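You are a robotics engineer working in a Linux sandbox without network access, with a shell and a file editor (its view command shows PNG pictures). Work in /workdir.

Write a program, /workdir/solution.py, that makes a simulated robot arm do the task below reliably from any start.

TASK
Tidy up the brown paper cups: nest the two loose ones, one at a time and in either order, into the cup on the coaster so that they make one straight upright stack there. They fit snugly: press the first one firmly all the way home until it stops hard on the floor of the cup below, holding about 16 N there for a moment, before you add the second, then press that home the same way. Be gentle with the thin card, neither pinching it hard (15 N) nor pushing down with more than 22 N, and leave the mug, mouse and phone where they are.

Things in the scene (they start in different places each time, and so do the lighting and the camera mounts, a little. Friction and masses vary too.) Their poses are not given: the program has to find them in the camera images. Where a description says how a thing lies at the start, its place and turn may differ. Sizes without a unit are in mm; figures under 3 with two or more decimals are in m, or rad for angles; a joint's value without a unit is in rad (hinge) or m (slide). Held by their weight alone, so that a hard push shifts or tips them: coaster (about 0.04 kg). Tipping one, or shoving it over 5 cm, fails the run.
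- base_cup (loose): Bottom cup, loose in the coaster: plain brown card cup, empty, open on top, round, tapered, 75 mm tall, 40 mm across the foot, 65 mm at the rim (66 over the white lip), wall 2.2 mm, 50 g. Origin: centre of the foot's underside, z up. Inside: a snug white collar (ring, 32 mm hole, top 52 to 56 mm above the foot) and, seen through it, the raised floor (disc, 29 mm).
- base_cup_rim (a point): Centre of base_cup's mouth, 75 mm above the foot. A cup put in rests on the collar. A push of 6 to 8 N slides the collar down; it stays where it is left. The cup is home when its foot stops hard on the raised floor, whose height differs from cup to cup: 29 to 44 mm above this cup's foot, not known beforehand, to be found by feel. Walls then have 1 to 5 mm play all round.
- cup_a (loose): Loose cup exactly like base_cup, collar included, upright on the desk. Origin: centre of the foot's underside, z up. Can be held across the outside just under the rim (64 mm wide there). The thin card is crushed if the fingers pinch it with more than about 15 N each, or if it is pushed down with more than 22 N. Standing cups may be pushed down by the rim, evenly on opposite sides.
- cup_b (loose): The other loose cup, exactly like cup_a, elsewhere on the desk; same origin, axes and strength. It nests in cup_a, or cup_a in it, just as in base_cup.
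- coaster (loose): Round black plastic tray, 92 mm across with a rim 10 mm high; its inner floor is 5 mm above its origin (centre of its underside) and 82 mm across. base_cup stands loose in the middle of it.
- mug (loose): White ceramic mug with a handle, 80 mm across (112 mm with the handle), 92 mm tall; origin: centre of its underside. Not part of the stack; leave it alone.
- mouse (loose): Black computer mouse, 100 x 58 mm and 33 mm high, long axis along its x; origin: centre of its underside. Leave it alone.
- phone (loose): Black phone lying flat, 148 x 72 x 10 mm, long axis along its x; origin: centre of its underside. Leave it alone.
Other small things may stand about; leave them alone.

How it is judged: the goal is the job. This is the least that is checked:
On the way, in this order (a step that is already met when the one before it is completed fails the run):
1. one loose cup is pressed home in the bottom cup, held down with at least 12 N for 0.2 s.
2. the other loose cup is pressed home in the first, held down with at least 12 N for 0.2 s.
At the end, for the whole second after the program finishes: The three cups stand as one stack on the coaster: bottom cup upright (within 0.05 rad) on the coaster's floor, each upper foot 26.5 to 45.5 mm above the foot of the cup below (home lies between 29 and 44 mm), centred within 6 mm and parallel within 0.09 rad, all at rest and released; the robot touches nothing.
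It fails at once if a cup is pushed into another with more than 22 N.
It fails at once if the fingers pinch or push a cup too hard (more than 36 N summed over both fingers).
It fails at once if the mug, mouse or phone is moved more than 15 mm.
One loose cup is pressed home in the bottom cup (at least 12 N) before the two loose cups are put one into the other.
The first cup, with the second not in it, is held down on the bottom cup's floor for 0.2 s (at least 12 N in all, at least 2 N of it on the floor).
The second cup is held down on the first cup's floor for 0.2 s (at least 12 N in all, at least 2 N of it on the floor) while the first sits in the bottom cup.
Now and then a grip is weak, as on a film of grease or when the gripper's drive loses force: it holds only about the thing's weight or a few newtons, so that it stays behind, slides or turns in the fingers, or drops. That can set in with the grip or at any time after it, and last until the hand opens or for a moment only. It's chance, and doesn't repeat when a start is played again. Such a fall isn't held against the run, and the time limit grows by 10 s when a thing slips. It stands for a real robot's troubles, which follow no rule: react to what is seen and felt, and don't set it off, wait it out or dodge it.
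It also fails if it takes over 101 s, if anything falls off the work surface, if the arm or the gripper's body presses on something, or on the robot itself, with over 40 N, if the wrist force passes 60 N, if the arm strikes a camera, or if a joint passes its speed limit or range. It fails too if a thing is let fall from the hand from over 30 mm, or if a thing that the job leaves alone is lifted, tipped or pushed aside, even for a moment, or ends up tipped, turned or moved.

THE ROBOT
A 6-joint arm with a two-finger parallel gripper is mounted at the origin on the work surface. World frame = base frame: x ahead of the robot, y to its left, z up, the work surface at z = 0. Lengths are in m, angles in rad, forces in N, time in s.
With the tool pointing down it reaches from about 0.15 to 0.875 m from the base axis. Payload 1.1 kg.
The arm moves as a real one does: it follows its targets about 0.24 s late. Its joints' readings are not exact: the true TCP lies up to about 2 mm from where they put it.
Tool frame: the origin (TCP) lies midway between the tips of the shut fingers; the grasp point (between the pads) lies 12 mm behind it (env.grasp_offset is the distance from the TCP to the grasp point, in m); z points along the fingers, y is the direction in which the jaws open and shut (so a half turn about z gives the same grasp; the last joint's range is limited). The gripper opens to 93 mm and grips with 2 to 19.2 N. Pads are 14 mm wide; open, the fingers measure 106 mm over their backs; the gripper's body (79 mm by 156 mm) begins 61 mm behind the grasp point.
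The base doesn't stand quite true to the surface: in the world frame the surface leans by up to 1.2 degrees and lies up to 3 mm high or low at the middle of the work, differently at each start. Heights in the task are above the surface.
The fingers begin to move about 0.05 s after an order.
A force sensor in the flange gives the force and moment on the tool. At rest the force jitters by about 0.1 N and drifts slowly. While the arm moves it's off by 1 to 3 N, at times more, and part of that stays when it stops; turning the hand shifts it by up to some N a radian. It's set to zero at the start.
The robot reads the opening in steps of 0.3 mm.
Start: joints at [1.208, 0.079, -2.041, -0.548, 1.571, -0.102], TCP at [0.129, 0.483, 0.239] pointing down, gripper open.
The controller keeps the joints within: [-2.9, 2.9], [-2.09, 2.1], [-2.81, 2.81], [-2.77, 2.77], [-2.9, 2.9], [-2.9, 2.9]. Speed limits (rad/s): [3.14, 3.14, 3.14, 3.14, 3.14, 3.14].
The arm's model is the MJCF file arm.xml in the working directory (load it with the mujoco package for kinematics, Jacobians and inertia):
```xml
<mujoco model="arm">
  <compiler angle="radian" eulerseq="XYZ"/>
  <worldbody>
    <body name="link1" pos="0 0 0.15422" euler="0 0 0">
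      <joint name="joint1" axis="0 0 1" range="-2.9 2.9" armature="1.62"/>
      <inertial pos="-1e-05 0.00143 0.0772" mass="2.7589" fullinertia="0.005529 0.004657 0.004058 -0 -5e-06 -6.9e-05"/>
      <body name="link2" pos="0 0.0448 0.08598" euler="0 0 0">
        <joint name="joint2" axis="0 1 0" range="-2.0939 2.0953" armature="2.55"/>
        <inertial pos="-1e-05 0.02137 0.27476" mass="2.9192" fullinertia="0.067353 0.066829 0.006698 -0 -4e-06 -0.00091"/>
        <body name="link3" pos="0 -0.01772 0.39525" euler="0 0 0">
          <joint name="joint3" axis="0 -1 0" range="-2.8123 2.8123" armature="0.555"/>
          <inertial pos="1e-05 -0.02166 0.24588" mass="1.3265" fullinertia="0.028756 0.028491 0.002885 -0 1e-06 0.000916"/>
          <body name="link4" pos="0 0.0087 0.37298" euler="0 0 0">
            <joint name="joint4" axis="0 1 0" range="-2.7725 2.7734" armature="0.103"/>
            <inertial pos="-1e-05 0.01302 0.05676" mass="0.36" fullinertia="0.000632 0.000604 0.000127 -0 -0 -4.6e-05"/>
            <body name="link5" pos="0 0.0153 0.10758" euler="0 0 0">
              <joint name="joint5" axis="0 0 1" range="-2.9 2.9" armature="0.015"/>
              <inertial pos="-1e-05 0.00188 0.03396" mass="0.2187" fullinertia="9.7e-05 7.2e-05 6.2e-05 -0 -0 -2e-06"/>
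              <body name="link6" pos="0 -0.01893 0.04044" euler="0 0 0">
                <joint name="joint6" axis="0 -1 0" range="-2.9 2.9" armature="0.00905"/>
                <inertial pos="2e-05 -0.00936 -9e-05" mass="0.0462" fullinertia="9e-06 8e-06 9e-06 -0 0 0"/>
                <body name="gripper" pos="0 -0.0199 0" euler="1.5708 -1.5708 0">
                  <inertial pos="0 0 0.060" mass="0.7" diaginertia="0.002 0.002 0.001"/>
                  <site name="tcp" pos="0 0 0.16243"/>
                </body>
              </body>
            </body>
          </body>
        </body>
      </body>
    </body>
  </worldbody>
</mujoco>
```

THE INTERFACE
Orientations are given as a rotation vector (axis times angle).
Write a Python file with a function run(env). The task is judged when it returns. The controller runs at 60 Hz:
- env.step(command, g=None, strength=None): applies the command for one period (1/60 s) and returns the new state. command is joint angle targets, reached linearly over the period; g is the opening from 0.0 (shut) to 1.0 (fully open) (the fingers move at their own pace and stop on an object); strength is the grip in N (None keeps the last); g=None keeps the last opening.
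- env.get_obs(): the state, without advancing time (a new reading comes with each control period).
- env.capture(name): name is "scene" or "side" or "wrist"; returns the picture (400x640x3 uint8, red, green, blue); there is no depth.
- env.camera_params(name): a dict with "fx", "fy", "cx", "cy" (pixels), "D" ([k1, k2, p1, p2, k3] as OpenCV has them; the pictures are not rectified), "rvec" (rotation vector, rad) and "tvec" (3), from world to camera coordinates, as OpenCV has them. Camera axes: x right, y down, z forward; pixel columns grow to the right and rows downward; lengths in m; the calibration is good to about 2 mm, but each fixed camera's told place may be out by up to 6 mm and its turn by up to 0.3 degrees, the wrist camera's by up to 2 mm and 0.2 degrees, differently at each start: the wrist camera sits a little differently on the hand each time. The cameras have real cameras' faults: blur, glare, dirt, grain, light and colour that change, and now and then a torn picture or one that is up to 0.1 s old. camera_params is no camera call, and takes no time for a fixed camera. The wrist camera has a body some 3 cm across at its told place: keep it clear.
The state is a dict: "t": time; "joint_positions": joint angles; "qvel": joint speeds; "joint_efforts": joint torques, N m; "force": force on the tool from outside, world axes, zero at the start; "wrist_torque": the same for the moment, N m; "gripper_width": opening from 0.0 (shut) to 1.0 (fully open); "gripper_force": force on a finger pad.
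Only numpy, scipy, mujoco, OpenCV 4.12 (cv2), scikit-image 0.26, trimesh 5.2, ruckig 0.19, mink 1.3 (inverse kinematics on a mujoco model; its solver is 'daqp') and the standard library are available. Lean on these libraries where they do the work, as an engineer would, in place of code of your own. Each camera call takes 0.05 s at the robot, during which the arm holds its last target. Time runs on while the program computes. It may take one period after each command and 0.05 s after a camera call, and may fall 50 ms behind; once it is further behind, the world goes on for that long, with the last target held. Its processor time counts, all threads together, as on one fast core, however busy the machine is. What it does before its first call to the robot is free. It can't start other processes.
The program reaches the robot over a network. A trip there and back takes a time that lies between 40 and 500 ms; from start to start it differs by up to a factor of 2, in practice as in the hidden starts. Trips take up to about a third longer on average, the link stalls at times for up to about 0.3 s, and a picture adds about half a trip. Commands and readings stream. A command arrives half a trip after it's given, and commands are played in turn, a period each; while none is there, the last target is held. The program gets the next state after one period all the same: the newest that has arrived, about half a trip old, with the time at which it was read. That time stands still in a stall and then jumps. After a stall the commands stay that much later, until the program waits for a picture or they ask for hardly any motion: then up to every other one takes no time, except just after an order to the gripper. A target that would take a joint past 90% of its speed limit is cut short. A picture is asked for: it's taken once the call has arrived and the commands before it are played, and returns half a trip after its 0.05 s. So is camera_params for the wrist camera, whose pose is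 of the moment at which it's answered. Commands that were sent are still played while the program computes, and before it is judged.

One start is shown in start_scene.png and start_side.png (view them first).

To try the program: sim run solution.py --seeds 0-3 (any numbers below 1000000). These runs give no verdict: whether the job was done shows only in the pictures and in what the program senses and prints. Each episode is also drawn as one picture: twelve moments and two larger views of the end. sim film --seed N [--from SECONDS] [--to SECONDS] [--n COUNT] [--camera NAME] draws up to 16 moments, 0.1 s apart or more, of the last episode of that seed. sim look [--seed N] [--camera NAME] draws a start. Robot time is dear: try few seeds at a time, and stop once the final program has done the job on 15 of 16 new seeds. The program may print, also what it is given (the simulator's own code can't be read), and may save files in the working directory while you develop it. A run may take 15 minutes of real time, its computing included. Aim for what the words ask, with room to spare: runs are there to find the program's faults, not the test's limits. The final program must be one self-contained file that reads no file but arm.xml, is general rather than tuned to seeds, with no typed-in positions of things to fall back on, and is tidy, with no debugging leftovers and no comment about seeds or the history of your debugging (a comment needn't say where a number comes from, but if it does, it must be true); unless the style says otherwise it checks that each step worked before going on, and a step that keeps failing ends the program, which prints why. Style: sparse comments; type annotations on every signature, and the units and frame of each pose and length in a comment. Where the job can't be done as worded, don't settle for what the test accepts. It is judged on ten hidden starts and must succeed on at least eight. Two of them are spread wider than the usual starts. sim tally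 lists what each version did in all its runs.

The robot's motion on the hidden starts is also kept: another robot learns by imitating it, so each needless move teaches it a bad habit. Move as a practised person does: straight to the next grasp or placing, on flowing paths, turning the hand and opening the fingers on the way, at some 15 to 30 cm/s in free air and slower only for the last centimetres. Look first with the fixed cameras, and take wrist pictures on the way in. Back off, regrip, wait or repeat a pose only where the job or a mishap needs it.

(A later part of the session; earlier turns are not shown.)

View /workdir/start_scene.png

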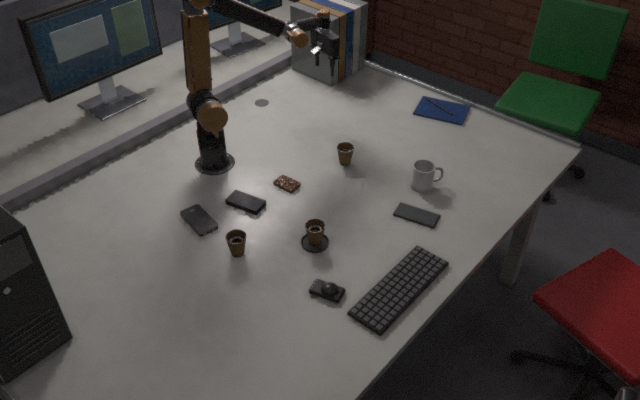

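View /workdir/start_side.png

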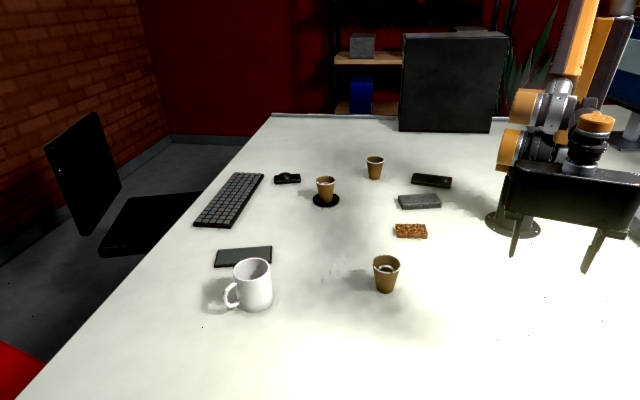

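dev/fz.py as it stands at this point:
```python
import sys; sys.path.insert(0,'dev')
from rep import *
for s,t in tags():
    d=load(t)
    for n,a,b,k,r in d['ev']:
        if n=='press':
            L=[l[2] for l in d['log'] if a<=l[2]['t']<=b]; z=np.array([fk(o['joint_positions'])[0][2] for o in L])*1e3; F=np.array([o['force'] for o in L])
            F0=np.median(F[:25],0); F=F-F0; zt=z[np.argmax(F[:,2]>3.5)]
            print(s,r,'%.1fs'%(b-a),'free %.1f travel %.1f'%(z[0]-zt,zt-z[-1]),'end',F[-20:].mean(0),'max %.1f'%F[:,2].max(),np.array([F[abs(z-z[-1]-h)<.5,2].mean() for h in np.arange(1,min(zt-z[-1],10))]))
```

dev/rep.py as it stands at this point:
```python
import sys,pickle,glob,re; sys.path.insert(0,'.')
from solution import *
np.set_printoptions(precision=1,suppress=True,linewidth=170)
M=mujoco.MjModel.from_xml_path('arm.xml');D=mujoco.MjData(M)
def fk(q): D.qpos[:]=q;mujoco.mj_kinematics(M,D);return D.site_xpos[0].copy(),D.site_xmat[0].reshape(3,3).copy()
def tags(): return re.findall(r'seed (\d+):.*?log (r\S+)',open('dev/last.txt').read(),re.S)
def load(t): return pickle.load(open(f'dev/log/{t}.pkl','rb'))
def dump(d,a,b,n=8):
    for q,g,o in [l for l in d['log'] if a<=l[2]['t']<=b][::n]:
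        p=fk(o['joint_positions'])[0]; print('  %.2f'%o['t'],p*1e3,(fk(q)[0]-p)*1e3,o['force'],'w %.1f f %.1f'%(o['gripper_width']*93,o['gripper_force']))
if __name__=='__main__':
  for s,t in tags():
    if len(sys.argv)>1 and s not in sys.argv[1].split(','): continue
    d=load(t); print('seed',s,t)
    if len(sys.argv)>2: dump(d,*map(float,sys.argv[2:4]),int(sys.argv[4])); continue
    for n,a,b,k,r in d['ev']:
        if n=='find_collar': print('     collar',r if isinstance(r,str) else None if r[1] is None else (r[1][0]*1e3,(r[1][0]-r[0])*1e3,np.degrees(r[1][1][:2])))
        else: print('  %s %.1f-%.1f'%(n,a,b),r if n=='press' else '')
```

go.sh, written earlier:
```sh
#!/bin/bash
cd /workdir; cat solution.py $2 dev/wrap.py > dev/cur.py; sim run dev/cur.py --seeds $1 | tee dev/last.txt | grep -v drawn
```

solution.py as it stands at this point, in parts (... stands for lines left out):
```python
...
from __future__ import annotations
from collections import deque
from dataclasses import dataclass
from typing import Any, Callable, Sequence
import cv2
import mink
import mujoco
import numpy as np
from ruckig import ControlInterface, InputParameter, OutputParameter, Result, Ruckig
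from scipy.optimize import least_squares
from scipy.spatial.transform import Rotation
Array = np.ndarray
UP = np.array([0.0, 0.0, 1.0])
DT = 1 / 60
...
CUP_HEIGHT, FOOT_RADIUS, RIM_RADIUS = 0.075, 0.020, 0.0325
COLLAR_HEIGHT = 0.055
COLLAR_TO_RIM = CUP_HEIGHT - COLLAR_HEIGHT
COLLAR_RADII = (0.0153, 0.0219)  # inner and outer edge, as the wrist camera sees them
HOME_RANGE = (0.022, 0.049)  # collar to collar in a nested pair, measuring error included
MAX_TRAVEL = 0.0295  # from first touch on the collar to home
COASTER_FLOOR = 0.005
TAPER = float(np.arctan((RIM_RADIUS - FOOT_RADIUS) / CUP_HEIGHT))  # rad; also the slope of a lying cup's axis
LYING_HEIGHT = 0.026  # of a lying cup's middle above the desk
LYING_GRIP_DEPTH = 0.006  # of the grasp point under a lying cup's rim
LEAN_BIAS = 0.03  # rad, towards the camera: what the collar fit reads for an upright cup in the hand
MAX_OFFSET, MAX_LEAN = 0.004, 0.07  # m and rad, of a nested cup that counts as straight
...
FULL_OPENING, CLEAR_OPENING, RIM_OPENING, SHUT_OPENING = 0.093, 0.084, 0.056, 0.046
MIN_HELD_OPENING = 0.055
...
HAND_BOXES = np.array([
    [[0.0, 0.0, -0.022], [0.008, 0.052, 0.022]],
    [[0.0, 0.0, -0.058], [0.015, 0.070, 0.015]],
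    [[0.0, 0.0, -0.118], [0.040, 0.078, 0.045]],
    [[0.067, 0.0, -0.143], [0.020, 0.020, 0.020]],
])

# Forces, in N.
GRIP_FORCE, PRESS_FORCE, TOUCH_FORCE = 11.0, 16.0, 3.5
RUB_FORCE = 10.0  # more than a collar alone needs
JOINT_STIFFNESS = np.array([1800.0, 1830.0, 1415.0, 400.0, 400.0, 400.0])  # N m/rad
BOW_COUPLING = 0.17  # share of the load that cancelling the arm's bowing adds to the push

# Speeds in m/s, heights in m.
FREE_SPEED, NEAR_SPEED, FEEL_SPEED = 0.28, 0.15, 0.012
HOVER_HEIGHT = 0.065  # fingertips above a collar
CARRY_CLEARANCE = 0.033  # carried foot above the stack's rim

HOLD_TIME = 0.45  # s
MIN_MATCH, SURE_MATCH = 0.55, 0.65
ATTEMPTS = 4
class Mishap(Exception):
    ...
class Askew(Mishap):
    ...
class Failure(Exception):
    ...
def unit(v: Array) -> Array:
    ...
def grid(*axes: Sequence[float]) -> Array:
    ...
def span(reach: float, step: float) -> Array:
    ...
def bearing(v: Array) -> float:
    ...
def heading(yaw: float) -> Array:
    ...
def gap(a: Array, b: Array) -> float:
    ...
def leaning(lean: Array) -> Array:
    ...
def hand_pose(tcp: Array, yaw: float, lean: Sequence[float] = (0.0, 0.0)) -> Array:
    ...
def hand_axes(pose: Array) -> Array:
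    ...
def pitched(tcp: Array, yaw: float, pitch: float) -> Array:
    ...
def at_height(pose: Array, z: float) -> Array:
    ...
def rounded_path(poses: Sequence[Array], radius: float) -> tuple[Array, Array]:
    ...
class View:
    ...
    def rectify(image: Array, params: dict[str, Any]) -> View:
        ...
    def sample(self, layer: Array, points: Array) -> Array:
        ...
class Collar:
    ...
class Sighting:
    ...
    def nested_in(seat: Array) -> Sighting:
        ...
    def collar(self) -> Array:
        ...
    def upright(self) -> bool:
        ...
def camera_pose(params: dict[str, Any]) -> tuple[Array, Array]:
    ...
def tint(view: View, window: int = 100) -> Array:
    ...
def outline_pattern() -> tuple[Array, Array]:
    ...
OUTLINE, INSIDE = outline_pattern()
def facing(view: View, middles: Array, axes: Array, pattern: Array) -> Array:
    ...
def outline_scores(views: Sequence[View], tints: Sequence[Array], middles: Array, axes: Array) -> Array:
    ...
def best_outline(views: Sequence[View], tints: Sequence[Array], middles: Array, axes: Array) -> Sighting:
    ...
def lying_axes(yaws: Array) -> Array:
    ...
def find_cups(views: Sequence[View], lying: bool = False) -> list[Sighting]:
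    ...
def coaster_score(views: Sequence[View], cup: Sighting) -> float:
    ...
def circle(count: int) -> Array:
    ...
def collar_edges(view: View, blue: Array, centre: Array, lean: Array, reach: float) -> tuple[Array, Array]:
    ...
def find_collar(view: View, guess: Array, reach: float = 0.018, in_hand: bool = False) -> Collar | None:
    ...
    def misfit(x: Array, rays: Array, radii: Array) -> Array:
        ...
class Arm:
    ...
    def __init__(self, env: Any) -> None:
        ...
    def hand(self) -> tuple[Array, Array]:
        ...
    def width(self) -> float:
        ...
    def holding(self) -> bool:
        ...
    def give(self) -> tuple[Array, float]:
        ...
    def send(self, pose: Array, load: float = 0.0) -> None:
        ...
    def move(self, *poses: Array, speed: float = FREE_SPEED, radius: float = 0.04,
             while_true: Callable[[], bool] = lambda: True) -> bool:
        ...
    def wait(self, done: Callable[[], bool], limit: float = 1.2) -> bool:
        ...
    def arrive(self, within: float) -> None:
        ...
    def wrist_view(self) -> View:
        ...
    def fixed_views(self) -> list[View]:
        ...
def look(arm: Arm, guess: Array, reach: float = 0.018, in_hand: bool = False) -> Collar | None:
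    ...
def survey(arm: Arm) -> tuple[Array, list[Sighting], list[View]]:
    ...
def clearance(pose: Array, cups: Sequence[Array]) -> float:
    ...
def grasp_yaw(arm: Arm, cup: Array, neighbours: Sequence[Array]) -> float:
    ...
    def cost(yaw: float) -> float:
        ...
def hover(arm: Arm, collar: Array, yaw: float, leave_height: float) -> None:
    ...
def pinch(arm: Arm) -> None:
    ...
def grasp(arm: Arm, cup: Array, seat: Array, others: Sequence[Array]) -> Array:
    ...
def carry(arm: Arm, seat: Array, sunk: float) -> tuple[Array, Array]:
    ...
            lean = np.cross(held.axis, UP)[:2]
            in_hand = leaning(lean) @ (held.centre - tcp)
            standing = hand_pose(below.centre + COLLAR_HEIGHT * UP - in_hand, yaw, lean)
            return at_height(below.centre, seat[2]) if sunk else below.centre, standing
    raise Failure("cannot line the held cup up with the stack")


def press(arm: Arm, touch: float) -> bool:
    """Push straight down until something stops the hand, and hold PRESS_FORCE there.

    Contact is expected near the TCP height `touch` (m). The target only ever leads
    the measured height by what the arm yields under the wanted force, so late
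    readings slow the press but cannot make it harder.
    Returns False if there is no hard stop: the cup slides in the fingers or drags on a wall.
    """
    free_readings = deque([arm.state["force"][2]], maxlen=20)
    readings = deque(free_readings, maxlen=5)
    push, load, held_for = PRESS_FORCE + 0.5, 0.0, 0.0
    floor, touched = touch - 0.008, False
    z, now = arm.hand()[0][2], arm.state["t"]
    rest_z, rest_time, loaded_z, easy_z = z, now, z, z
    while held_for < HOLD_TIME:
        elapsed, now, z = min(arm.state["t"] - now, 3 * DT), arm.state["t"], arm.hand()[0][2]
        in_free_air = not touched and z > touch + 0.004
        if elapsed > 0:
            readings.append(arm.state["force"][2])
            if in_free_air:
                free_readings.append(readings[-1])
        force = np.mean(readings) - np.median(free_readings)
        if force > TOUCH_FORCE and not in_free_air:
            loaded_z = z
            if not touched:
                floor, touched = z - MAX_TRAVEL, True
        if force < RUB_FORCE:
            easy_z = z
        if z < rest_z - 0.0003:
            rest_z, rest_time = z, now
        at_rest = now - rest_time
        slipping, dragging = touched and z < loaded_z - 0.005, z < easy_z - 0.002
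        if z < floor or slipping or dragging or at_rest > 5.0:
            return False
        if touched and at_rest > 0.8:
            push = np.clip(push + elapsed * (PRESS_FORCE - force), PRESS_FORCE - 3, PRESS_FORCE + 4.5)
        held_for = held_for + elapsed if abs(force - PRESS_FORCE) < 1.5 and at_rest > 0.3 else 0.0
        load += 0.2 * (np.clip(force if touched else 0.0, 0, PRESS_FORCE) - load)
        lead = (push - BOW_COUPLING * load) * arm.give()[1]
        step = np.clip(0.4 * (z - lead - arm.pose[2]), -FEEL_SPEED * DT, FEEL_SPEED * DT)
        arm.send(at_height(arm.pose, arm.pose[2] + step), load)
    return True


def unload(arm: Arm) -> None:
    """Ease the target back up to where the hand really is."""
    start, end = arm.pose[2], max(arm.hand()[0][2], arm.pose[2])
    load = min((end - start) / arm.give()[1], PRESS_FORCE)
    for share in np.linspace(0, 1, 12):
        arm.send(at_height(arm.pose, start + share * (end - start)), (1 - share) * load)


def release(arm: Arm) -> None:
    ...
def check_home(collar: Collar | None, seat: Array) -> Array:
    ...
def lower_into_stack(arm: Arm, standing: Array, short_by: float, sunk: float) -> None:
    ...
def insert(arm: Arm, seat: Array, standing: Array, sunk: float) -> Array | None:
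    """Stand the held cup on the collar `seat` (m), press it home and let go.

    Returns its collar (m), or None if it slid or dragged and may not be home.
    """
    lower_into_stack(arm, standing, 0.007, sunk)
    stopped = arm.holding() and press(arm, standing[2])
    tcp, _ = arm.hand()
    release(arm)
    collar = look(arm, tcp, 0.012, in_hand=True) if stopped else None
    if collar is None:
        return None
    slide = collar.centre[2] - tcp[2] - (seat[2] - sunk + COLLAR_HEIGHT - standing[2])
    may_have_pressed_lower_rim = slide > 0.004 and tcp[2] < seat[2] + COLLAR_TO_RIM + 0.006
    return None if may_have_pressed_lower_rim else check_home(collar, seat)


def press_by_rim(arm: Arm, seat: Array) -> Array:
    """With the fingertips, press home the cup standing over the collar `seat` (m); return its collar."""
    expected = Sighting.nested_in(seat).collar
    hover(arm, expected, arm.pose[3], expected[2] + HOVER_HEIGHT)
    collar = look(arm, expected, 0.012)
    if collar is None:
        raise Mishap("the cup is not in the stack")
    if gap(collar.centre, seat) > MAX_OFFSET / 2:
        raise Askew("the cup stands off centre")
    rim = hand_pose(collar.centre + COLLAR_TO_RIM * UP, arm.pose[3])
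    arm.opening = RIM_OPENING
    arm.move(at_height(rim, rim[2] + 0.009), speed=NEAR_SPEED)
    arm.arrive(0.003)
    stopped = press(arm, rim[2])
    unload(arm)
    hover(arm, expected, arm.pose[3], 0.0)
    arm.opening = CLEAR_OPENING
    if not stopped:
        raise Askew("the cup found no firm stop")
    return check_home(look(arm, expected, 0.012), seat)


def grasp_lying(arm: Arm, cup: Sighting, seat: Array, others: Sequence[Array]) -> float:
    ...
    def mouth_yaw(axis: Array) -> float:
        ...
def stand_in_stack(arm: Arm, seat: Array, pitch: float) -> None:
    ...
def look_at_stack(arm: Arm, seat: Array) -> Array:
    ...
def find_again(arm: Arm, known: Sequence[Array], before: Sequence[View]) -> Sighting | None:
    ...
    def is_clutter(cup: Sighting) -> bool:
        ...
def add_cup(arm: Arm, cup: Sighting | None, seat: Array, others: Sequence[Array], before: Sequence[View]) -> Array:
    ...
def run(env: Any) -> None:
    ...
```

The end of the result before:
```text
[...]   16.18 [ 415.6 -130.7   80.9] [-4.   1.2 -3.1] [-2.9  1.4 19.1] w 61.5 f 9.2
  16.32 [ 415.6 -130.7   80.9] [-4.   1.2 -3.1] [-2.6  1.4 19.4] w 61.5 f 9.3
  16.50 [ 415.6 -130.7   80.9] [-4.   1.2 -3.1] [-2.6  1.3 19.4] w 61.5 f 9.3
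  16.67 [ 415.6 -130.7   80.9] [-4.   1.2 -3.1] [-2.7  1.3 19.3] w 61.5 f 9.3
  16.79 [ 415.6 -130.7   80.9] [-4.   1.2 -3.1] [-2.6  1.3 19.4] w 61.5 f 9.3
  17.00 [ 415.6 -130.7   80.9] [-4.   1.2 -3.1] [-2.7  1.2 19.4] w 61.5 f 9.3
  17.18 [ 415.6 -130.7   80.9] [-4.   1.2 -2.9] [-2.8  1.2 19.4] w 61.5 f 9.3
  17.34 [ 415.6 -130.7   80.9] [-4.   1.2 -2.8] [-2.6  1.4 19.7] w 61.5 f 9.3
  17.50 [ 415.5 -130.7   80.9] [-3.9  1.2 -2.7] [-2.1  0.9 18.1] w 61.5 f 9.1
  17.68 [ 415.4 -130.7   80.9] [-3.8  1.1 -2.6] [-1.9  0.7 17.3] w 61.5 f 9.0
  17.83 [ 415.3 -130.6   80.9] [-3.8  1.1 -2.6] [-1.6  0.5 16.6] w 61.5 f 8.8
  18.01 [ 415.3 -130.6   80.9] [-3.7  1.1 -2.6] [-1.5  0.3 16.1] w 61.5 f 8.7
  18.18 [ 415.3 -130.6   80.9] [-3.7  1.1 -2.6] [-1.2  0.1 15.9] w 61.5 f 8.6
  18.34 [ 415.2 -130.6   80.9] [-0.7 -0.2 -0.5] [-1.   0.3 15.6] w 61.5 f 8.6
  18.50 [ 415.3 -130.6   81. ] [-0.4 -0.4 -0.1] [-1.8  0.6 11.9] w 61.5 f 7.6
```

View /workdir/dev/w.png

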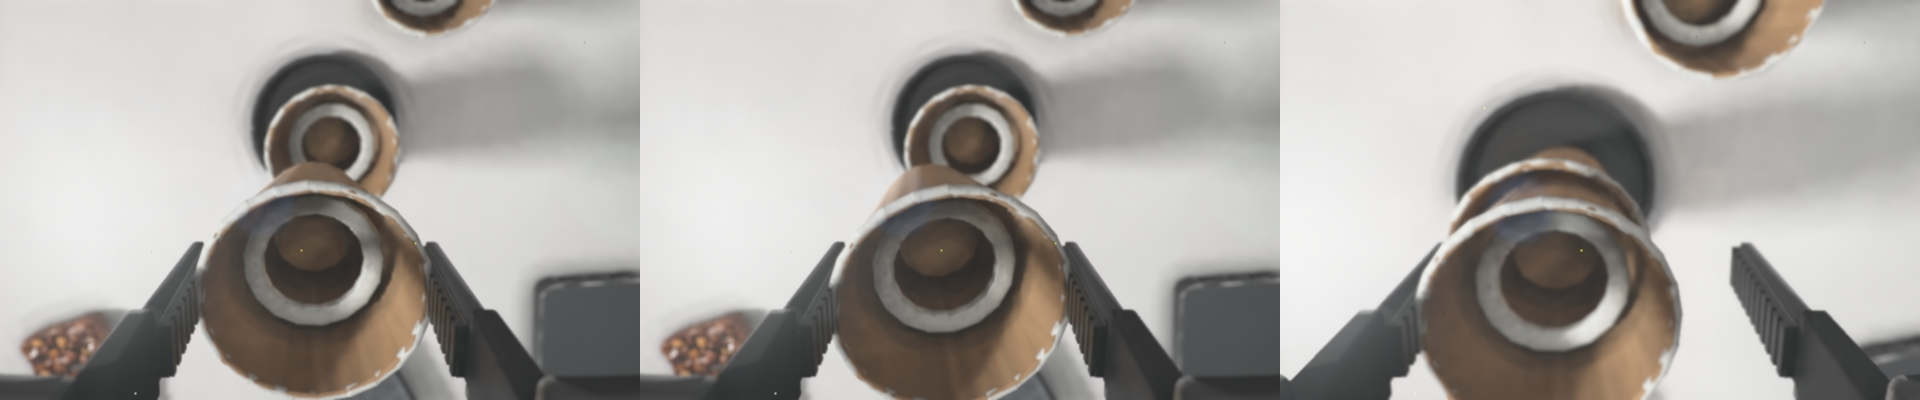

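```bash
cd /workdir; python - <<'E'
s=open('solution.py').read()
def rep(a,b):
    global s
    assert s.count(a)==1,a; s=s.replace(a,b)
rep("def press(arm: Arm, touch: float) -> bool:","def press(arm: Arm, touch: float, seat: Array) -> bool:")
rep('''    Contact is expected near the TCP height `touch` (m). The target only ever leads
    the measured height by what the arm yields under the wanted force, so late
    readings slow the press but cannot make it harder.
''','''    Contact is expected near the TCP height `touch` (m); `seat` (m) is the lower cup's
    collar. The target only ever leads the measured height by what the arm yields under
    the wanted force, so late readings slow the press but cannot make it harder.
''')
rep("    floor, touched = touch - 0.008, False\n","    above_lower_rim = seat[2] + COLLAR_TO_RIM + 0.003 + RIM_RADIUS * np.linalg.norm(arm.pose[4:])\n    floor, touched = touch - 0.008, False\n")
rep("if z < floor or slipping","if z < max(floor, above_lower_rim) or slipping")
rep("press(arm, standing[2])","press(arm, standing[2], seat)")
rep("press(arm, rim[2])","press(arm, rim[2], seat)")
rep("BOW_COUPLING = 0.17  # share of the load that cancelling the arm's bowing adds to the push","BOW_COUPLING = 0.21  # share of the load taken off the push, as cancelling the arm's bowing adds to it")
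rep("PRESS_FORCE + 4.5)","PRESS_FORCE + 6)")
rep('''    """Ease the target back up to where the hand really is."""
    start, end = arm.pose[2], max(arm.hand()[0][2], arm.pose[2])
    load = min((end - start) / arm.give()[1], PRESS_FORCE)
''','''    """Ease the target back up to just above where the hand really is."""
    start, end = arm.pose[2], max(arm.hand()[0][2] + 0.0008, arm.pose[2])
    load = min((end - start) / arm.give()[1], PRESS_FORCE)
''')
open('solution.py','w').write(s)
E
awk 'length>120' solution.py; dev/go.sh 200-203; python dev/fz.py 2>/dev/null; python dev/rep.py | grep -E 'seed|collar'; python dev/rep.py 200 11 16.5 10
```

```text
seed 200: ran (33.74 s, 0.15 s of it while the program computed)
  peaks (forces smoothed over 0.04 s; joint_speed as a share of its limit): {'wrist_N': 17.02, 'joint_speed': 0.27}
  printed:
    both cups are pressed home
    log r1799217741_627
seed 201: ran (30.95 s, 0.1 s of it while the program computed)
  peaks (forces smoothed over 0.04 s; joint_speed as a share of its limit): {'wrist_N': 17.09, 'joint_speed': 0.23}
  printed:
    both cups are pressed home
    log r1799217732_451
seed 202: ran (30.1 s, 0.12 s of it while the program computed)
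  peaks (forces smoothed over 0.04 s; joint_speed as a share of its limit): {'wrist_N': 16.77, 'joint_speed': 0.27}
  printed:
    both cups are pressed home
    log r1799217731_521
seed 203: ran (29.45 s, 0.11 s of it while the program computed)
  peaks (forces smoothed over 0.04 s; joint_speed as a share of its limit): {'wrist_N': 16.73, 'joint_speed': 0.23}
  printed:
    both cups are pressed home
    log r1799217729_644
4 run
200 True 7.9s free 13.2 travel 25.2 end [-2.   0.1 15.1] max 17.5 [11.9  6.4  6.7  6.5  6.3  6.3  6.4  6.6  6.7]
200 True 5.7s free 13.3 travel 19.6 end [-1.4  0.  16.5] max 17.4 [7.  6.9 6.9 7.  6.8 6.6 6.5 6.6 6.9]
201 True 5.4s free 14.4 travel 15.7 end [-1.1  0.1 16.5] max 17.2 [6.2 6.1 6.1 6.2 6.1 6.2 6.1 6.2 6.2]
201 True 6.7s free 12.4 travel 19.1 end [ 0.5  0.2 15.7] max 17.4 [6.6 6.7 6.5 6.6 6.5 6.5 6.6 6.5 6.4]
202 True 5.0s free 14.3 travel 13.4 end [-1.2  0.2 16.5] max 17.6 [6.5 6.5 6.4 6.6 6.7 6.5 6.5 6.6 6.4]
202 True 6.2s free 12.0 travel 22.6 end [-0.2  0.2 16.7] max 17.3 [6.5 6.5 6.2 6.3 6.2 6.2 6.2 6.3 6.2]
203 True 4.9s free 10.9 travel 18.2 end [-1.4  0.3 16.1] max 17.1 [6.5 6.5 6.6 6.4 6.3 6.  6.1 6.4 6.3]
203 True 5.4s free 11.6 travel 22.3 end [-1.1  0.  16.1] max 17.0 [6.4 6.9 6.4 6.2 6.2 6.5 6.4 6.5 6.4]
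seed 200 r1799217741_627
     collar (array([340.8, 283.7,  49.3]), array([ 2.5, -1.8,  3.4]), array([-0., -0.]))
     collar (array([631.3,  66.1,  63. ]), array([ 4. , -3.6,  5.4]), array([-0.,  0.]))
     collar (array([611.7,  69.2, 164.9]), array([-0.1,  0.6,  5.1]), array([-1.5,  0.6]))
     collar (array([630.5,  66.6,  90.7]), array([-1.8,  1.1, -0.2]), array([-1.2,  0.7]))
     collar (array([ 403.4, -341. ,   52.8]), array([ 4.3, -1.6,  4.1]), array([ 0., -0.]))
     collar (array([630.4,  66.9,  91.6]), array([-0.1,  0.3,  0.8]), array([ 0., -0.]))
     collar (array([615. ,  65.1, 197.4]), array([-0.2,  0.9,  4.6]), array([-1.4, -0.5]))
     collar (array([628.4,  67.1, 124.9]), array([-2.7,  1.1, -0.9]), array([-2. , -0.1]))
     collar (array([629.3,  66.6, 125.9]), array([ 1. , -0.4,  1. ]), array([ 0., -0.]))
seed 201 r1799217732_451
     collar (array([514.6, 411.5,  56.9]), array([-4.8, -3.9, -0. ]), array([ 0., -0.]))
     collar (array([448.2, -47.8,  58.4]), array([-3.3, -6.6,  4.6]), array([ 0., -0.]))
     collar (array([435.8, -38.1, 159. ]), array([-0.9,  0.8,  3.3]), array([-0.4,  0.2]))
     collar (array([448.5, -47.9,  94.6]), array([-1.4,  0.8, -2.3]), array([ 0.2, -0.1]))
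     collar (array([ 448.2, -289.9,   47.8]), array([-1.9, -6.9,  1.4]), array([ 0., -0.]))
     collar (array([448.1, -47.7,  95.4]), array([-0.4,  0.2,  0.8]), array([ 0., -0.]))
     collar (array([432.9, -46.4, 200. ]), array([-0.6,  1. ,  3.6]), array([ 0.7, -0.6]))
     collar (array([448.7, -47.8, 129.7]), array([-0.4,  0.7, -1.9]), array([ 0.4, -0.2]))
     collar (array([448.5, -48.2, 131.8]), array([-0.2, -0.4,  2.2]), array([ 0., -0.]))
seed 202 r1799217731_521
     collar (array([460.9, 281.1,  51.4]), array([0.8, 7.7, 6. ]), array([ 0., -0.]))
     collar (array([523. , -80. ,  57.8]), array([1.1, 6.9, 7. ]), array([0., 0.]))
     collar (array([507.2, -82.1, 158.5]), array([0.2, 1.1, 5.7]), array([-0.4, -0.3]))
     collar (array([522.4, -80. ,  96. ]), array([-0.6,  1.2, -0.4]), array([0.5, 0. ]))
     collar (array([ 358.7, -313.3,   53.9]), array([2.4, 8.7, 9. ]), array([ 0., -0.]))
     collar (array([522.3, -79.7,  97.4]), array([-0.2,  0.3,  1.4]), array([ 0., -0.]))
     collar (array([507.1, -77.4, 201.8]), array([0.1, 0.9, 3.8]), array([ 0.5, -0.8]))
     collar (array([522.7, -80.6, 128.9]), array([-0.2,  0. , -2. ]), array([ 1. , -0.2]))
     collar (array([522.1, -80.7, 131.3]), array([-0.6, -0.1,  2.4]), array([ 0., -0.]))
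seed 203 r1799217729_644
     collar (array([609. , 238.9,  52. ]), array([-0.6,  3.4,  1.1]), array([0., 0.]))
     collar (array([643.7,  46.4,  58.8]), array([-0.7,  2.7, -2.2]), array([-0., -0.]))
     collar (array([629. ,  43.5, 168.7]), array([-0.3, -0.2,  5.8]), array([-0.4,  0.3]))
     collar (array([643.1,  47.1,  95.5]), array([-1.4,  0.3, -0.2]), array([-0.6,  0.6]))
     collar (array([ 529.7, -154.9,   55.2]), array([0.5, 1.8, 2.7]), array([0., 0.]))
     collar (array([642.8,  47.4,  94.8]), array([-0.3,  0.3, -0.8]), array([ 0., -0.]))
     collar (array([628.3,  45.4, 203.3]), array([0.5, 0.2, 5.7]), array([-1. , -0.6]))
     collar (array([642. ,  47.3, 127. ]), array([-0.7,  0.2, -0.2]), array([-0.2,  1.1]))
     collar (array([641.9,  47.9, 128.7]), array([-0.1,  0.6,  1.8]), array([0., 0.]))
seed 200 r1799217741_627
  11.01 [631.6  65.3  95.7] [-1.8  0.1 -5.5] [-0.6 -0.2  6. ] w 63.7 f 12.3
  11.18 [631.6  65.3  94.1] [-1.9  0.1 -5.4] [-0.9 -0.1  6.7] w 63.7 f 12.3
  11.34 [631.6  65.3  92.6] [-1.9  0.1 -5.4] [-1.2 -0.1  6. ] w 63.7 f 12.3
  11.50 [632.   65.3  91.7] [-2.3  0.1 -5.7] [-1.3  0.1  8.8] w 63.7 f 12.3
  11.68 [632.8  65.4  91.6] [-4.1 -0.  -5.5] [-2.2  0.2 12.7] w 63.7 f 12.1
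  11.84 [633.   65.5  91.6] [-5.  -0.1 -5.3] [-2.1  0.3 13.4] w 63.7 f 12.0
  12.02 [632.7  65.5  91.5] [-5.  -0.1 -5.2] [-2.3  0.3 15.7] w 63.7 f 11.9
  12.18 [632.3  65.7  91.2] [-5.  -0.3 -5. ] [-2.5  0.9 17. ] w 63.4 f 11.8
  12.35 [631.9  65.7  91.2] [-4.7 -0.3 -5. ] [-2.2  0.5 16.4] w 63.4 f 11.8
  12.51 [631.8  65.7  91.2] [-4.5 -0.3 -5. ] [-2.4  0.7 16.4] w 63.4 f 11.8
  12.68 [631.6  65.6  91. ] [-4.3 -0.2 -5. ] [-2.3  0.2 15. ] w 63.7 f 10.0
  12.84 [631.5  65.5  91. ] [-3.9 -0.1 -5.1] [-1.9  0.1 14.1] w 63.7 f 10.0
  13.01 [631.5  65.5  91. ] [-3.8 -0.1 -5.2] [-1.9  0.2 14.1] w 63.7 f 10.0
  13.18 [631.5  65.5  91. ] [-3.8 -0.1 -5.2] [-1.9  0.2 13.4] w 63.7 f 10.1
  13.33 [631.6  65.5  91. ] [-3.7 -0.1 -5.2] [-1.8  0.2 13. ] w 63.7 f 10.1
  13.51 [631.7  65.5  91. ] [-3.6 -0.1 -5.3] [-1.6  0.2 12.1] w 63.7 f 10.1
  13.68 [631.7  65.5  91.1] [-3.5 -0.1 -5.5] [-1.6  0.1 11.3] w 63.7 f 10.2
  13.85 [632.   65.6  91.1] [-3.7 -0.2 -5.8] [-1.9  0.2 12.4] w 63.7 f 10.1
  14.01 [632.2  65.6  91.1] [-4.1 -0.2 -5.9] [-1.9  0.2 13.3] w 63.7 f 10.0
  14.18 [632.2  65.6  91. ] [-4.4 -0.2 -6. ] [-2.   0.3 13.5] w 63.7 f 10.0
  14.33 [632.2  65.6  91. ] [-4.4 -0.2 -6.1] [-2.2  0.1 13.7] w 63.7 f 10.0
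  14.52 [632.2  65.6  91. ] [-4.4 -0.2 -6.3] [-2.1  0.3 13.8] w 63.7 f 10.0
  14.68 [632.3  65.6  91. ] [-4.5 -0.2 -6.4] [-2.   0.2 14.1] w 63.7 f 10.0
  14.84 [632.3  65.6  91. ] [-4.6 -0.2 -6.4] [-2.2 -0.  14.6] w 63.7 f 9.9
  15.01 [632.3  65.6  91. ] [-4.7 -0.2 -6.5] [-2.3  0.3 14.7] w 63.7 f 9.9
  15.07 [632.3  65.6  91. ] [-4.7 -0.2 -6.5] [-2.1  0.1 14.8] w 63.7 f 9.9
  15.35 [632.3  65.6  91. ] [-4.8 -0.2 -6.6] [-2.   0.2 14.8] w 63.7 f 9.9
  15.51 [632.3  65.6  91. ] [-2.  -0.1 -1.2] [-2.2  0.1 14.7] w 63.7 f 9.9
  15.68 [632.3  65.6  91. ] [-0.8 -0.1  0.8] [-1.9 -0.  14.7] w 63.7 f 9.9
  15.84 [632.1  65.6  91.2] [-0.6 -0.1  0.6] [-1.3 -0.2  7.5] w 63.7 f 10.3
  16.20 [630.8  65.4  90.2] [0.6 0.1 1.8] [0.1 0.1 0.2] w 83.9 f 0.0
  16.36 [630.9  65.4  90.7] [ 0.5  0.1 10.7] [0.  0.1 0. ] w 83.9 f 0.0
```

```bash
cd /workdir; python - <<'E'
s=open('solution.py').read()
a="        load += 0.2 * (np.clip(force if touched else 0.0, 0, PRESS_FORCE) - load)\n"
assert a in s
s=s.replace(a,"        least_load = load if at_rest > 0.2 else 0.0\n        load += 0.2 * (np.clip(force if touched else 0.0, least_load, PRESS_FORCE) - load)\n")
open('solution.py','w').write(s)
E
md5sum solution.py; sim run solution.py --seeds 300-307 | tee dev/final1.txt | grep -v drawn
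```

```text
4c64fd8828671d681371861f7f0ae4cf  solution.py
seed 300: ran (32.35 s, 0.07 s of it while the program computed)
  peaks (forces smoothed over 0.04 s; joint_speed as a share of its limit): {'wrist_N': 16.88, 'joint_speed': 0.25}
  printed:
    both cups are pressed home
seed 301: ran (32.27 s, 0.07 s of it while the program computed)
  peaks (forces smoothed over 0.04 s; joint_speed as a share of its limit): {'wrist_N': 16.44, 'joint_speed': 0.23}
  printed:
    both cups are pressed home
seed 302: ran (29.56 s, 0.07 s of it while the program computed)
  peaks (forces smoothed over 0.04 s; joint_speed as a share of its limit): {'wrist_N': 16.97, 'joint_speed': 0.2}
  printed:
    both cups are pressed home
seed 303: ran (24.34 s, 0.07 s of it while the program computed)
  peaks (forces smoothed over 0.04 s; joint_speed as a share of its limit): {'wrist_N': 14.93, 'joint_speed': 0.25}
  printed:
    the cup slid or dragged in the grip; trying to press it by the rim
    the cup stands off centre; lifting it to centre it afresh
    stopped: cannot line the held cup up with the stack
seed 304: ran (40.24 s, 0.05 s of it while the program computed)
  peaks (forces smoothed over 0.04 s; joint_speed as a share of its limit): {'wrist_N': 16.19, 'joint_speed': 0.24}
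  printed:
    the cup slid or dragged in the grip; trying to press it by the rim
    both cups are pressed home
seed 305: ran (31.12 s, 0.06 s of it while the program computed)
  peaks (forces smoothed over 0.04 s; joint_speed as a share of its limit): {'wrist_N': 16.86, 'joint_speed': 0.25}
  printed:
    both cups are pressed home
seed 306: ran (32.7 s, 0.06 s of it while the program computed)
  peaks (forces smoothed over 0.04 s; joint_speed as a share of its limit): {'wrist_N': 16.93, 'joint_speed': 0.26}
  printed:
    both cups are pressed home
seed 307: ran (29.52 s, 0.07 s of it while the program computed)
  peaks (forces smoothed over 0.04 s; joint_speed as a share of its limit): {'wrist_N': 15.77, 'joint_speed': 0.22}
  printed:
    both cups are pressed home
8 run
```

```bash
cd /workdir; cp $(grep -o '/workdir/pics/film.*_303.png' dev/final1.txt) dev/f.png; sim film --seed 303 --from 6 --to 24 --n 16 --camera wrist | tee dev/o; cp $(grep -o '/workdir.*png' dev/o) dev/w.png
```

View /workdir/dev/f.png

View /workdir/dev/w.png

```text
picture: /workdir/pics/part_5_303.png
```

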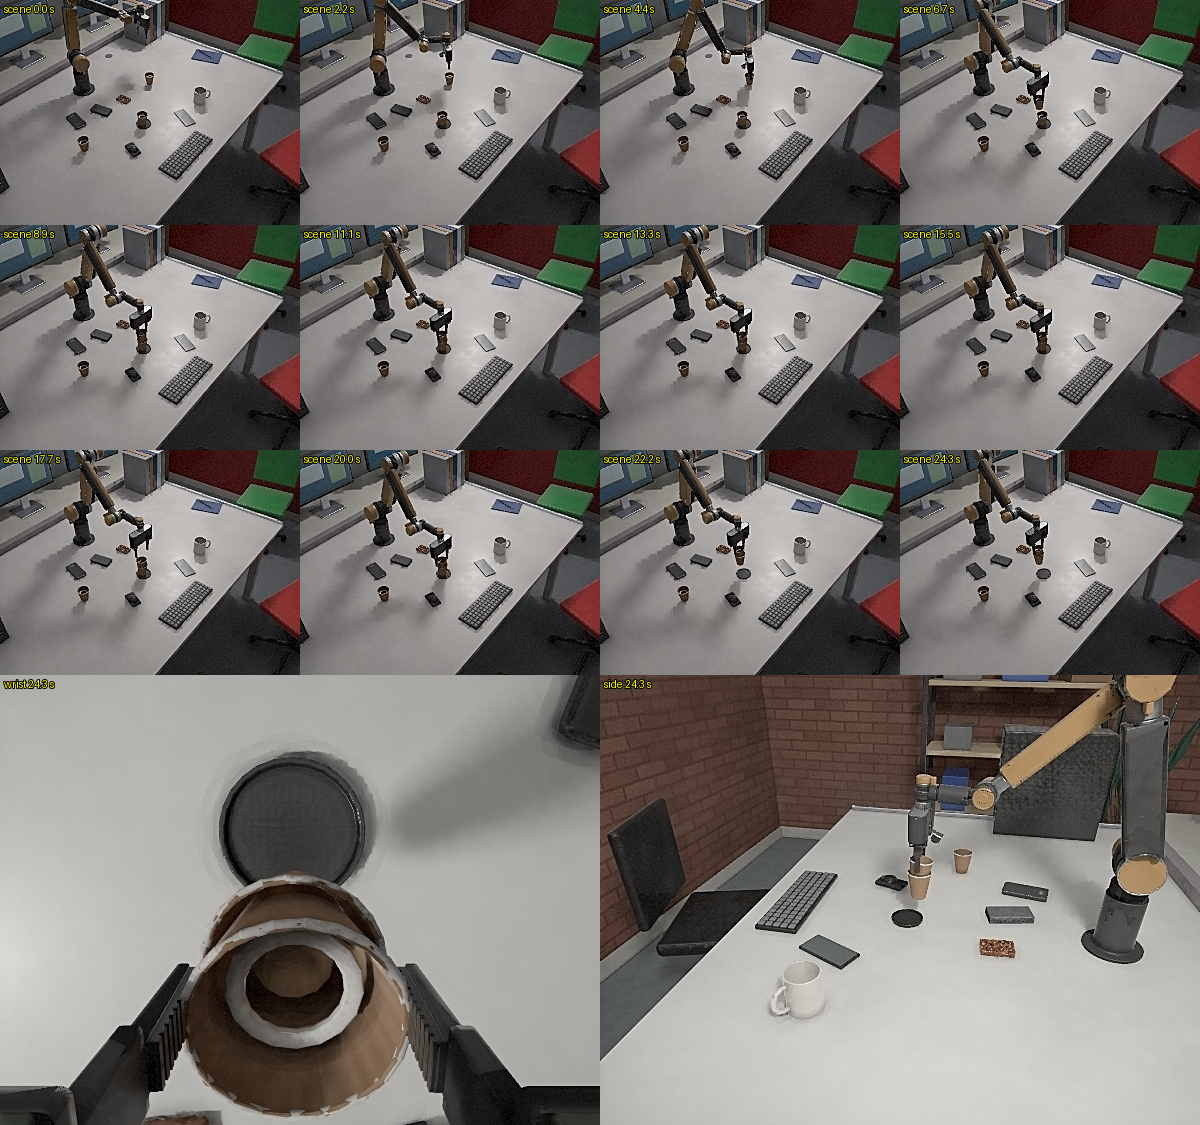

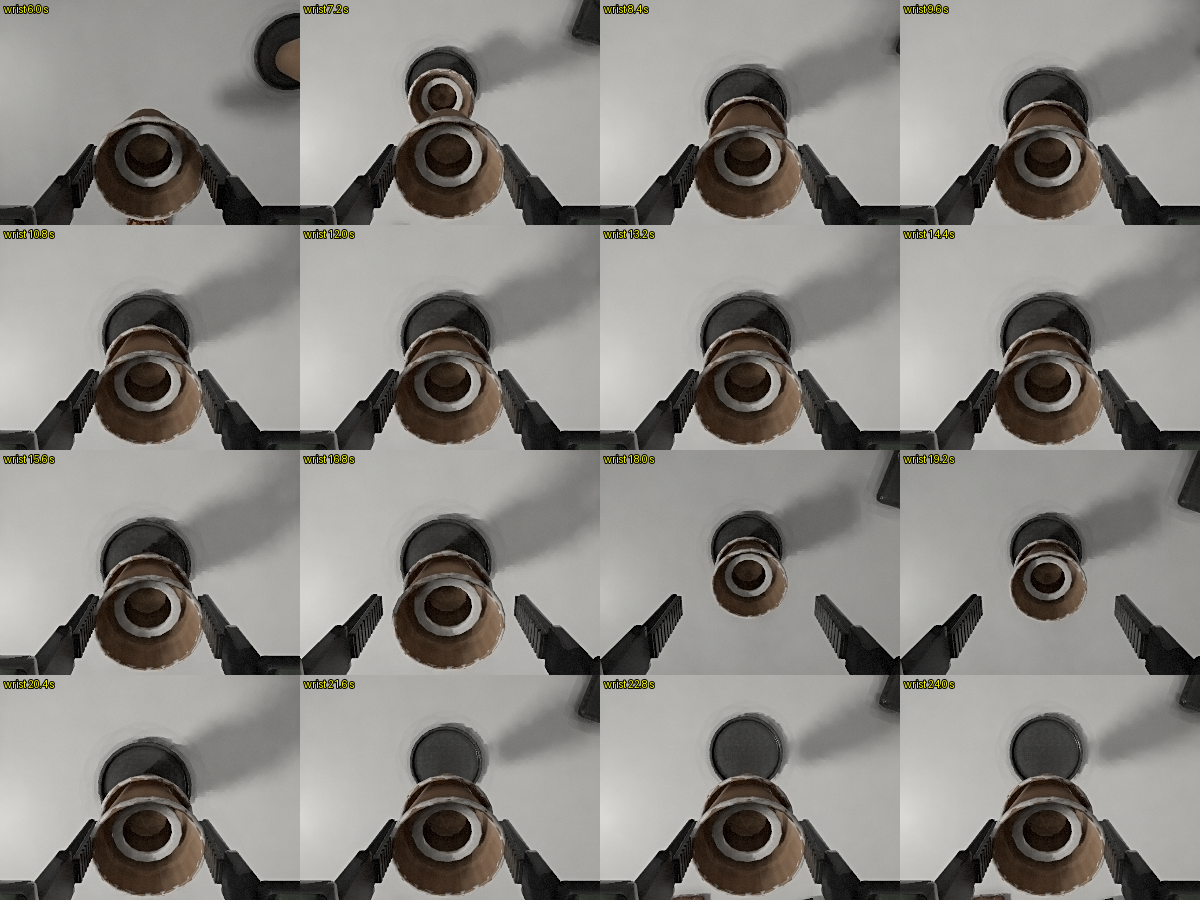

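```bash
cd /workdir; dev/go.sh 303-304; python dev/fz.py 2>/dev/null; python dev/rep.py | grep -v -E 'hover|pinch|release'; python dev/rep.py 303 7 17 12
```

```text
seed 303: ran (33.07 s, 0.05 s of it while the program computed)
  peaks (forces smoothed over 0.04 s; joint_speed as a share of its limit): {'wrist_N': 16.42, 'joint_speed': 0.25}
  printed:
    both cups are pressed home
    log r1799217998_540
seed 304: ran (33.43 s, 0.1 s of it while the program computed)
  peaks (forces smoothed over 0.04 s; joint_speed as a share of its limit): {'wrist_N': 17.01, 'joint_speed': 0.24}
  printed:
    both cups are pressed home
    log r1799217995_487
2 run
303 True 5.7s free 10.8 travel 20.4 end [-0.4  0.2 16.4] max 17.1 [6.3 6.5 6.6 6.4 6.4 6.5 6.4 6.4 6.4]
303 True 6.3s free 13.3 travel 20.1 end [ 0.   0.5 16. ] max 16.8 [8.6 6.5 6.4 6.4 6.3 6.3 6.4 6.4 6.5]
304 True 6.1s free 10.0 travel 21.4 end [ 1.   0.5 15.4] max 16.8 [6.5 6.2 6.1 6.3 6.2 6.2 6.3 6.3 6.2]
304 True 7.3s free 10.7 travel 25.8 end [ 1.1  1.1 15.9] max 17.3 [6.3 6.2 6.3 6.5 6.2 6.1 6.2 6.4 6.2]
seed 303 r1799217998_540
  survey 0.1-0.6 
     collar (array([315.9, 330. ,  54.6]), array([3.8, 7.6, 4.9]), array([0., 0.]))
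  grasp 0.6-4.1 
     collar (array([542.9, -22.3,  57.1]), array([ 2.5,  6.7, -1.2]), array([-0., -0.]))
     collar (array([524.6, -28.1, 164.1]), array([-0.5, -0.6,  3.8]), array([0.4, 0.1]))
  carry 4.1-7.2 
  press 8.2-13.9 True
     collar (array([543.3, -21.2,  92.1]), array([-1. ,  0.6, -1.8]), array([0.6, 1. ]))
  insert 7.2-14.8 
     collar (array([ 416.7, -378.2,   54.3]), array([2.7, 5.6, 0.3]), array([0., 0.]))
  grasp 14.8-19.1 
     collar (array([543.2, -21. ,  92.8]), array([-0. ,  0.2,  0.7]), array([0., 0.]))
     collar (array([527.9, -21.6, 199.9]), array([-0.2, -0.6,  5.7]), array([-0.7,  0.2]))
  carry 19.1-22.2 
  press 23.1-29.4 True
     collar (array([543.7, -19.7, 125.9]), array([-0.3,  0.3,  0.8]), array([0.1, 1.5]))
  insert 22.2-30.4 
     collar (array([543.4, -20.2, 127.9]), array([-0.3, -0.4,  2. ]), array([0., 0.]))
seed 304 r1799217995_487
  survey 0.1-0.5 
     collar (array([478. , 356.5,  60.4]), array([ 1.2, 15.2,  4.5]), array([0., 0.]))
  grasp 0.5-4.4 
     collar (array([488.3, 136.4,  61.5]), array([ 0.7, 17. , -1.9]), array([ 0., -0.]))
     collar (array([471.9, 118.4, 170. ]), array([-1. ,  1.4,  4.8]), array([0.9, 0.5]))
  carry 4.4-6.8 
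  press 8.0-14.1 True
     collar (array([489.6, 137. ,  96.1]), array([-0.7,  1.5, -1. ]), array([2.2, 0.5]))
  insert 6.8-15.0 
     collar (array([ 462.6, -253. ,   55.6]), array([ 2.3, 11.8,  1.4]), array([ 0., -0.]))
  grasp 15.0-18.9 
     collar (array([489.1, 136.9,  96.8]), array([-0.5, -0. ,  0.7]), array([0., 0.]))
     collar (array([473.8, 134. , 201. ]), array([-1. ,  1. ,  2.9]), array([1.1, 0.1]))
  carry 18.9-21.8 
  press 22.7-30.0 True
     collar (array([489.6, 137.3, 125.9]), array([-0.9,  0.9, -3.1]), array([1.8, 0.1]))
  insert 21.8-30.8 
     collar (array([489.6, 137.1, 128.2]), array([ 0. , -0.2,  2.3]), array([ 0., -0.]))
seed 303 r1799217998_540
  7.22 [525.2 -27.5 166.4] [ 0.2 -0.5 -0. ] [-4.9 -0.7 -0.1] w 62.8 f 10.9
  7.42 [525.4 -27.9 166.3] [ 6.3  2.  -6.9] [-4.6 -0.5  0.2] w 62.8 f 10.9
  7.61 [525.9 -28.  165.6] [ 17.5   6.3 -30.9] [-4.9 -0.8 -0.3] w 62.8 f 10.9
  7.82 [534.3 -26.  156.4] [  9.1   4.4 -34.9] [-4.5 -0.3  0.5] w 62.8 f 10.9
  8.03 [542.  -22.7 133.7] [  1.4   1.  -12.3] [-4.7 -1.6 -0.4] w 62.8 f 10.9
  8.23 [543.4 -21.9 124.1] [ 0.   0.3 -3.2] [-4.8 -0.7 -0.1] w 62.8 f 10.9
  8.41 [543.6 -21.8 122.5] [-0.2  0.1 -3.9] [-4.7 -1.   0.1] w 62.8 f 10.9
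  8.62 [543.6 -21.7 120.9] [-0.2  0.  -4.7] [-4.9 -0.7  0.1] w 62.8 f 10.9
  8.82 [543.4 -21.7 118.5] [-0.   0.  -4.7] [-4.7 -1.   0.1] w 62.8 f 10.9
  9.00 [543.4 -21.7 116.4] [-0.  0. -5.] [-4.6 -0.9  0.2] w 62.8 f 10.9
  9.22 [543.9 -21.8 114.4] [-0.5  0.1 -5.1] [-4.6 -0.9  3. ] w 62.8 f 10.9
  9.43 [545.  -21.9 113.3] [-2.8  0.4 -4.6] [-5.  -0.9  6.3] w 62.8 f 10.9
  9.61 [545.  -21.9 111.9] [-3.1  0.5 -4.6] [-5.1 -1.2  6.3] w 62.8 f 10.9
  9.83 [544.4 -21.8 110.9] [-2.5  0.4 -4.6] [-4.9 -1.3  6. ] w 62.8 f 10.9
  10.03 [544.  -21.8 109.6] [-2.1  0.3 -4.6] [-4.9 -0.7  6.3] w 62.8 f 10.9
  10.19 [544.  -21.8 108.8] [-2.1  0.3 -4.7] [-4.9 -0.8  6.4] w 62.8 f 10.9
  10.43 [543.9 -21.8 107.4] [-2.1  0.3 -4.6] [-4.6 -1.   6.7] w 62.8 f 10.9
  10.62 [543.9 -21.8 106.4] [-2.1  0.3 -4.6] [-4.6 -0.7  6.4] w 62.8 f 10.9
  10.82 [543.9 -21.8 105.1] [-2.1  0.3 -4.6] [-4.4 -1.1  6.6] w 62.8 f 10.9
  11.02 [543.9 -21.8 104.1] [-2.1  0.3 -4.6] [-4.3 -0.7  6.7] w 62.8 f 10.9
  11.22 [543.9 -21.8 102.9] [-2.1  0.3 -4.6] [-4.5 -1.   6.7] w 62.8 f 10.9
  11.41 [543.9 -21.8 101.9] [-2.   0.3 -4.6] [-4.4 -1.   6.6] w 62.8 f 10.9
  11.63 [543.9 -21.8 100.6] [-2.1  0.3 -4.4] [-4.8 -1.1  6.5] w 62.8 f 10.9
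  11.81 [543.9 -21.8  99.7] [-2.1  0.3 -4.5] [-4.7 -0.8  6.7] w 62.8 f 10.9
  11.98 [543.9 -21.8  98.7] [-2.   0.3 -4.7] [-4.7 -1.1  6.4] w 62.8 f 10.9
  12.22 [543.9 -21.8  97.3] [-2.   0.3 -4.5] [-4.6 -1.3  6.5] w 62.8 f 10.9
  12.43 [543.9 -21.8  96.2] [-2.1  0.3 -4.5] [-4.6 -1.2  6.9] w 62.8 f 10.9
  12.62 [543.9 -21.8  95.1] [-2.   0.3 -4.5] [-4.7 -1.   6.6] w 62.8 f 10.9
  12.83 [544.1 -21.8  94.3] [-2.3  0.4 -4.6] [-4.9 -1.2  8.2] w 62.8 f 10.9
  13.02 [544.8 -21.9  94.2] [-3.7  0.6 -4.5] [-5.6 -1.  11.4] w 62.8 f 10.9
  13.22 [545.1 -21.9  94.1] [-4.6  0.7 -4.3] [-5.9 -0.8 12.9] w 62.8 f 10.9
  13.42 [545.  -21.9  94. ] [-4.8  0.7 -4.3] [-5.5 -0.9 14.3] w 62.8 f 10.9
  13.63 [544.8 -21.9  93.9] [-5.2  0.7 -4.1] [-5.4 -0.6 17.1] w 62.8 f 10.9
  13.82 [544.5 -21.8  93.9] [-5.   0.7 -4.1] [-5.1 -0.8 16.2] w 62.8 f 10.9
  14.03 [544.1 -21.8  93.9] [-2.8  0.4 -1.9] [-4.8 -0.7 15.9] w 62.8 f 10.9
  14.23 [544.  -21.8  94. ] [-0.6  0.1  0.7] [-4.7 -0.4 14.1] w 62.8 f 10.9
  14.43 [543.9 -21.8  94.2] [-0.5  0.1  0.5] [-4.5 -0.9  7.5] w 62.8 f 10.9
  14.88 [542.9 -21.6  93.6] [ 0.5 -0.1  1.2] [-4.7 -0.9  0.4] w 83.9 f 0.0
  15.07 [543.  -21.6  94.2] [ 0.4 -0.1 12.2] [-4.8 -0.8  0.5] w 83.9 f 0.0
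  15.27 [542.5 -21.5  96. ] [-1.  -5.5 51.3] [-4.7 -0.7 -0.2] w 83.9 f 0.0
  15.47 [542.8 -21.5 115. ] [-18.8 -54.3  36.4] [-3.9 -0.8 -0.5] w 83.9 f 0.0
  15.68 [538.3 -41.  145.8] [-32.4 -85.5   0.2] [-4.4  0.2  0.4] w 83.9 f 0.0
  15.88 [523.4 -82.7 149.9] [-35.7 -94.5  -9.2] [-4.5 -0.5  0.2] w 83.9 f 0.0
  16.05 [ 509.  -123.2  147.3] [ -39.4 -104.8  -11.9] [-4.2 -0.  -0.1] w 83.9 f 0.0
  16.27 [ 489.8 -178.8  143.5] [-38.3 -99.8 -13.4] [-5.   0.2  0.5] w 83.9 f 0.0
  16.48 [ 470.  -230.8  137. ] [-36.6 -98.5 -12.3] [-6.7  0.5  0.7] w 83.9 f 0.0
  16.68 [ 452.9 -279.3  132.1] [-34.1 -90.9 -11.6] [-5.1  2.2  0.8] w 83.9 f 0.0
  16.88 [ 435.4 -329.   127.1] [-21.4 -54.6  -8.1] [-6.6  1.3  0. ] w 83.9 f 0.0
```

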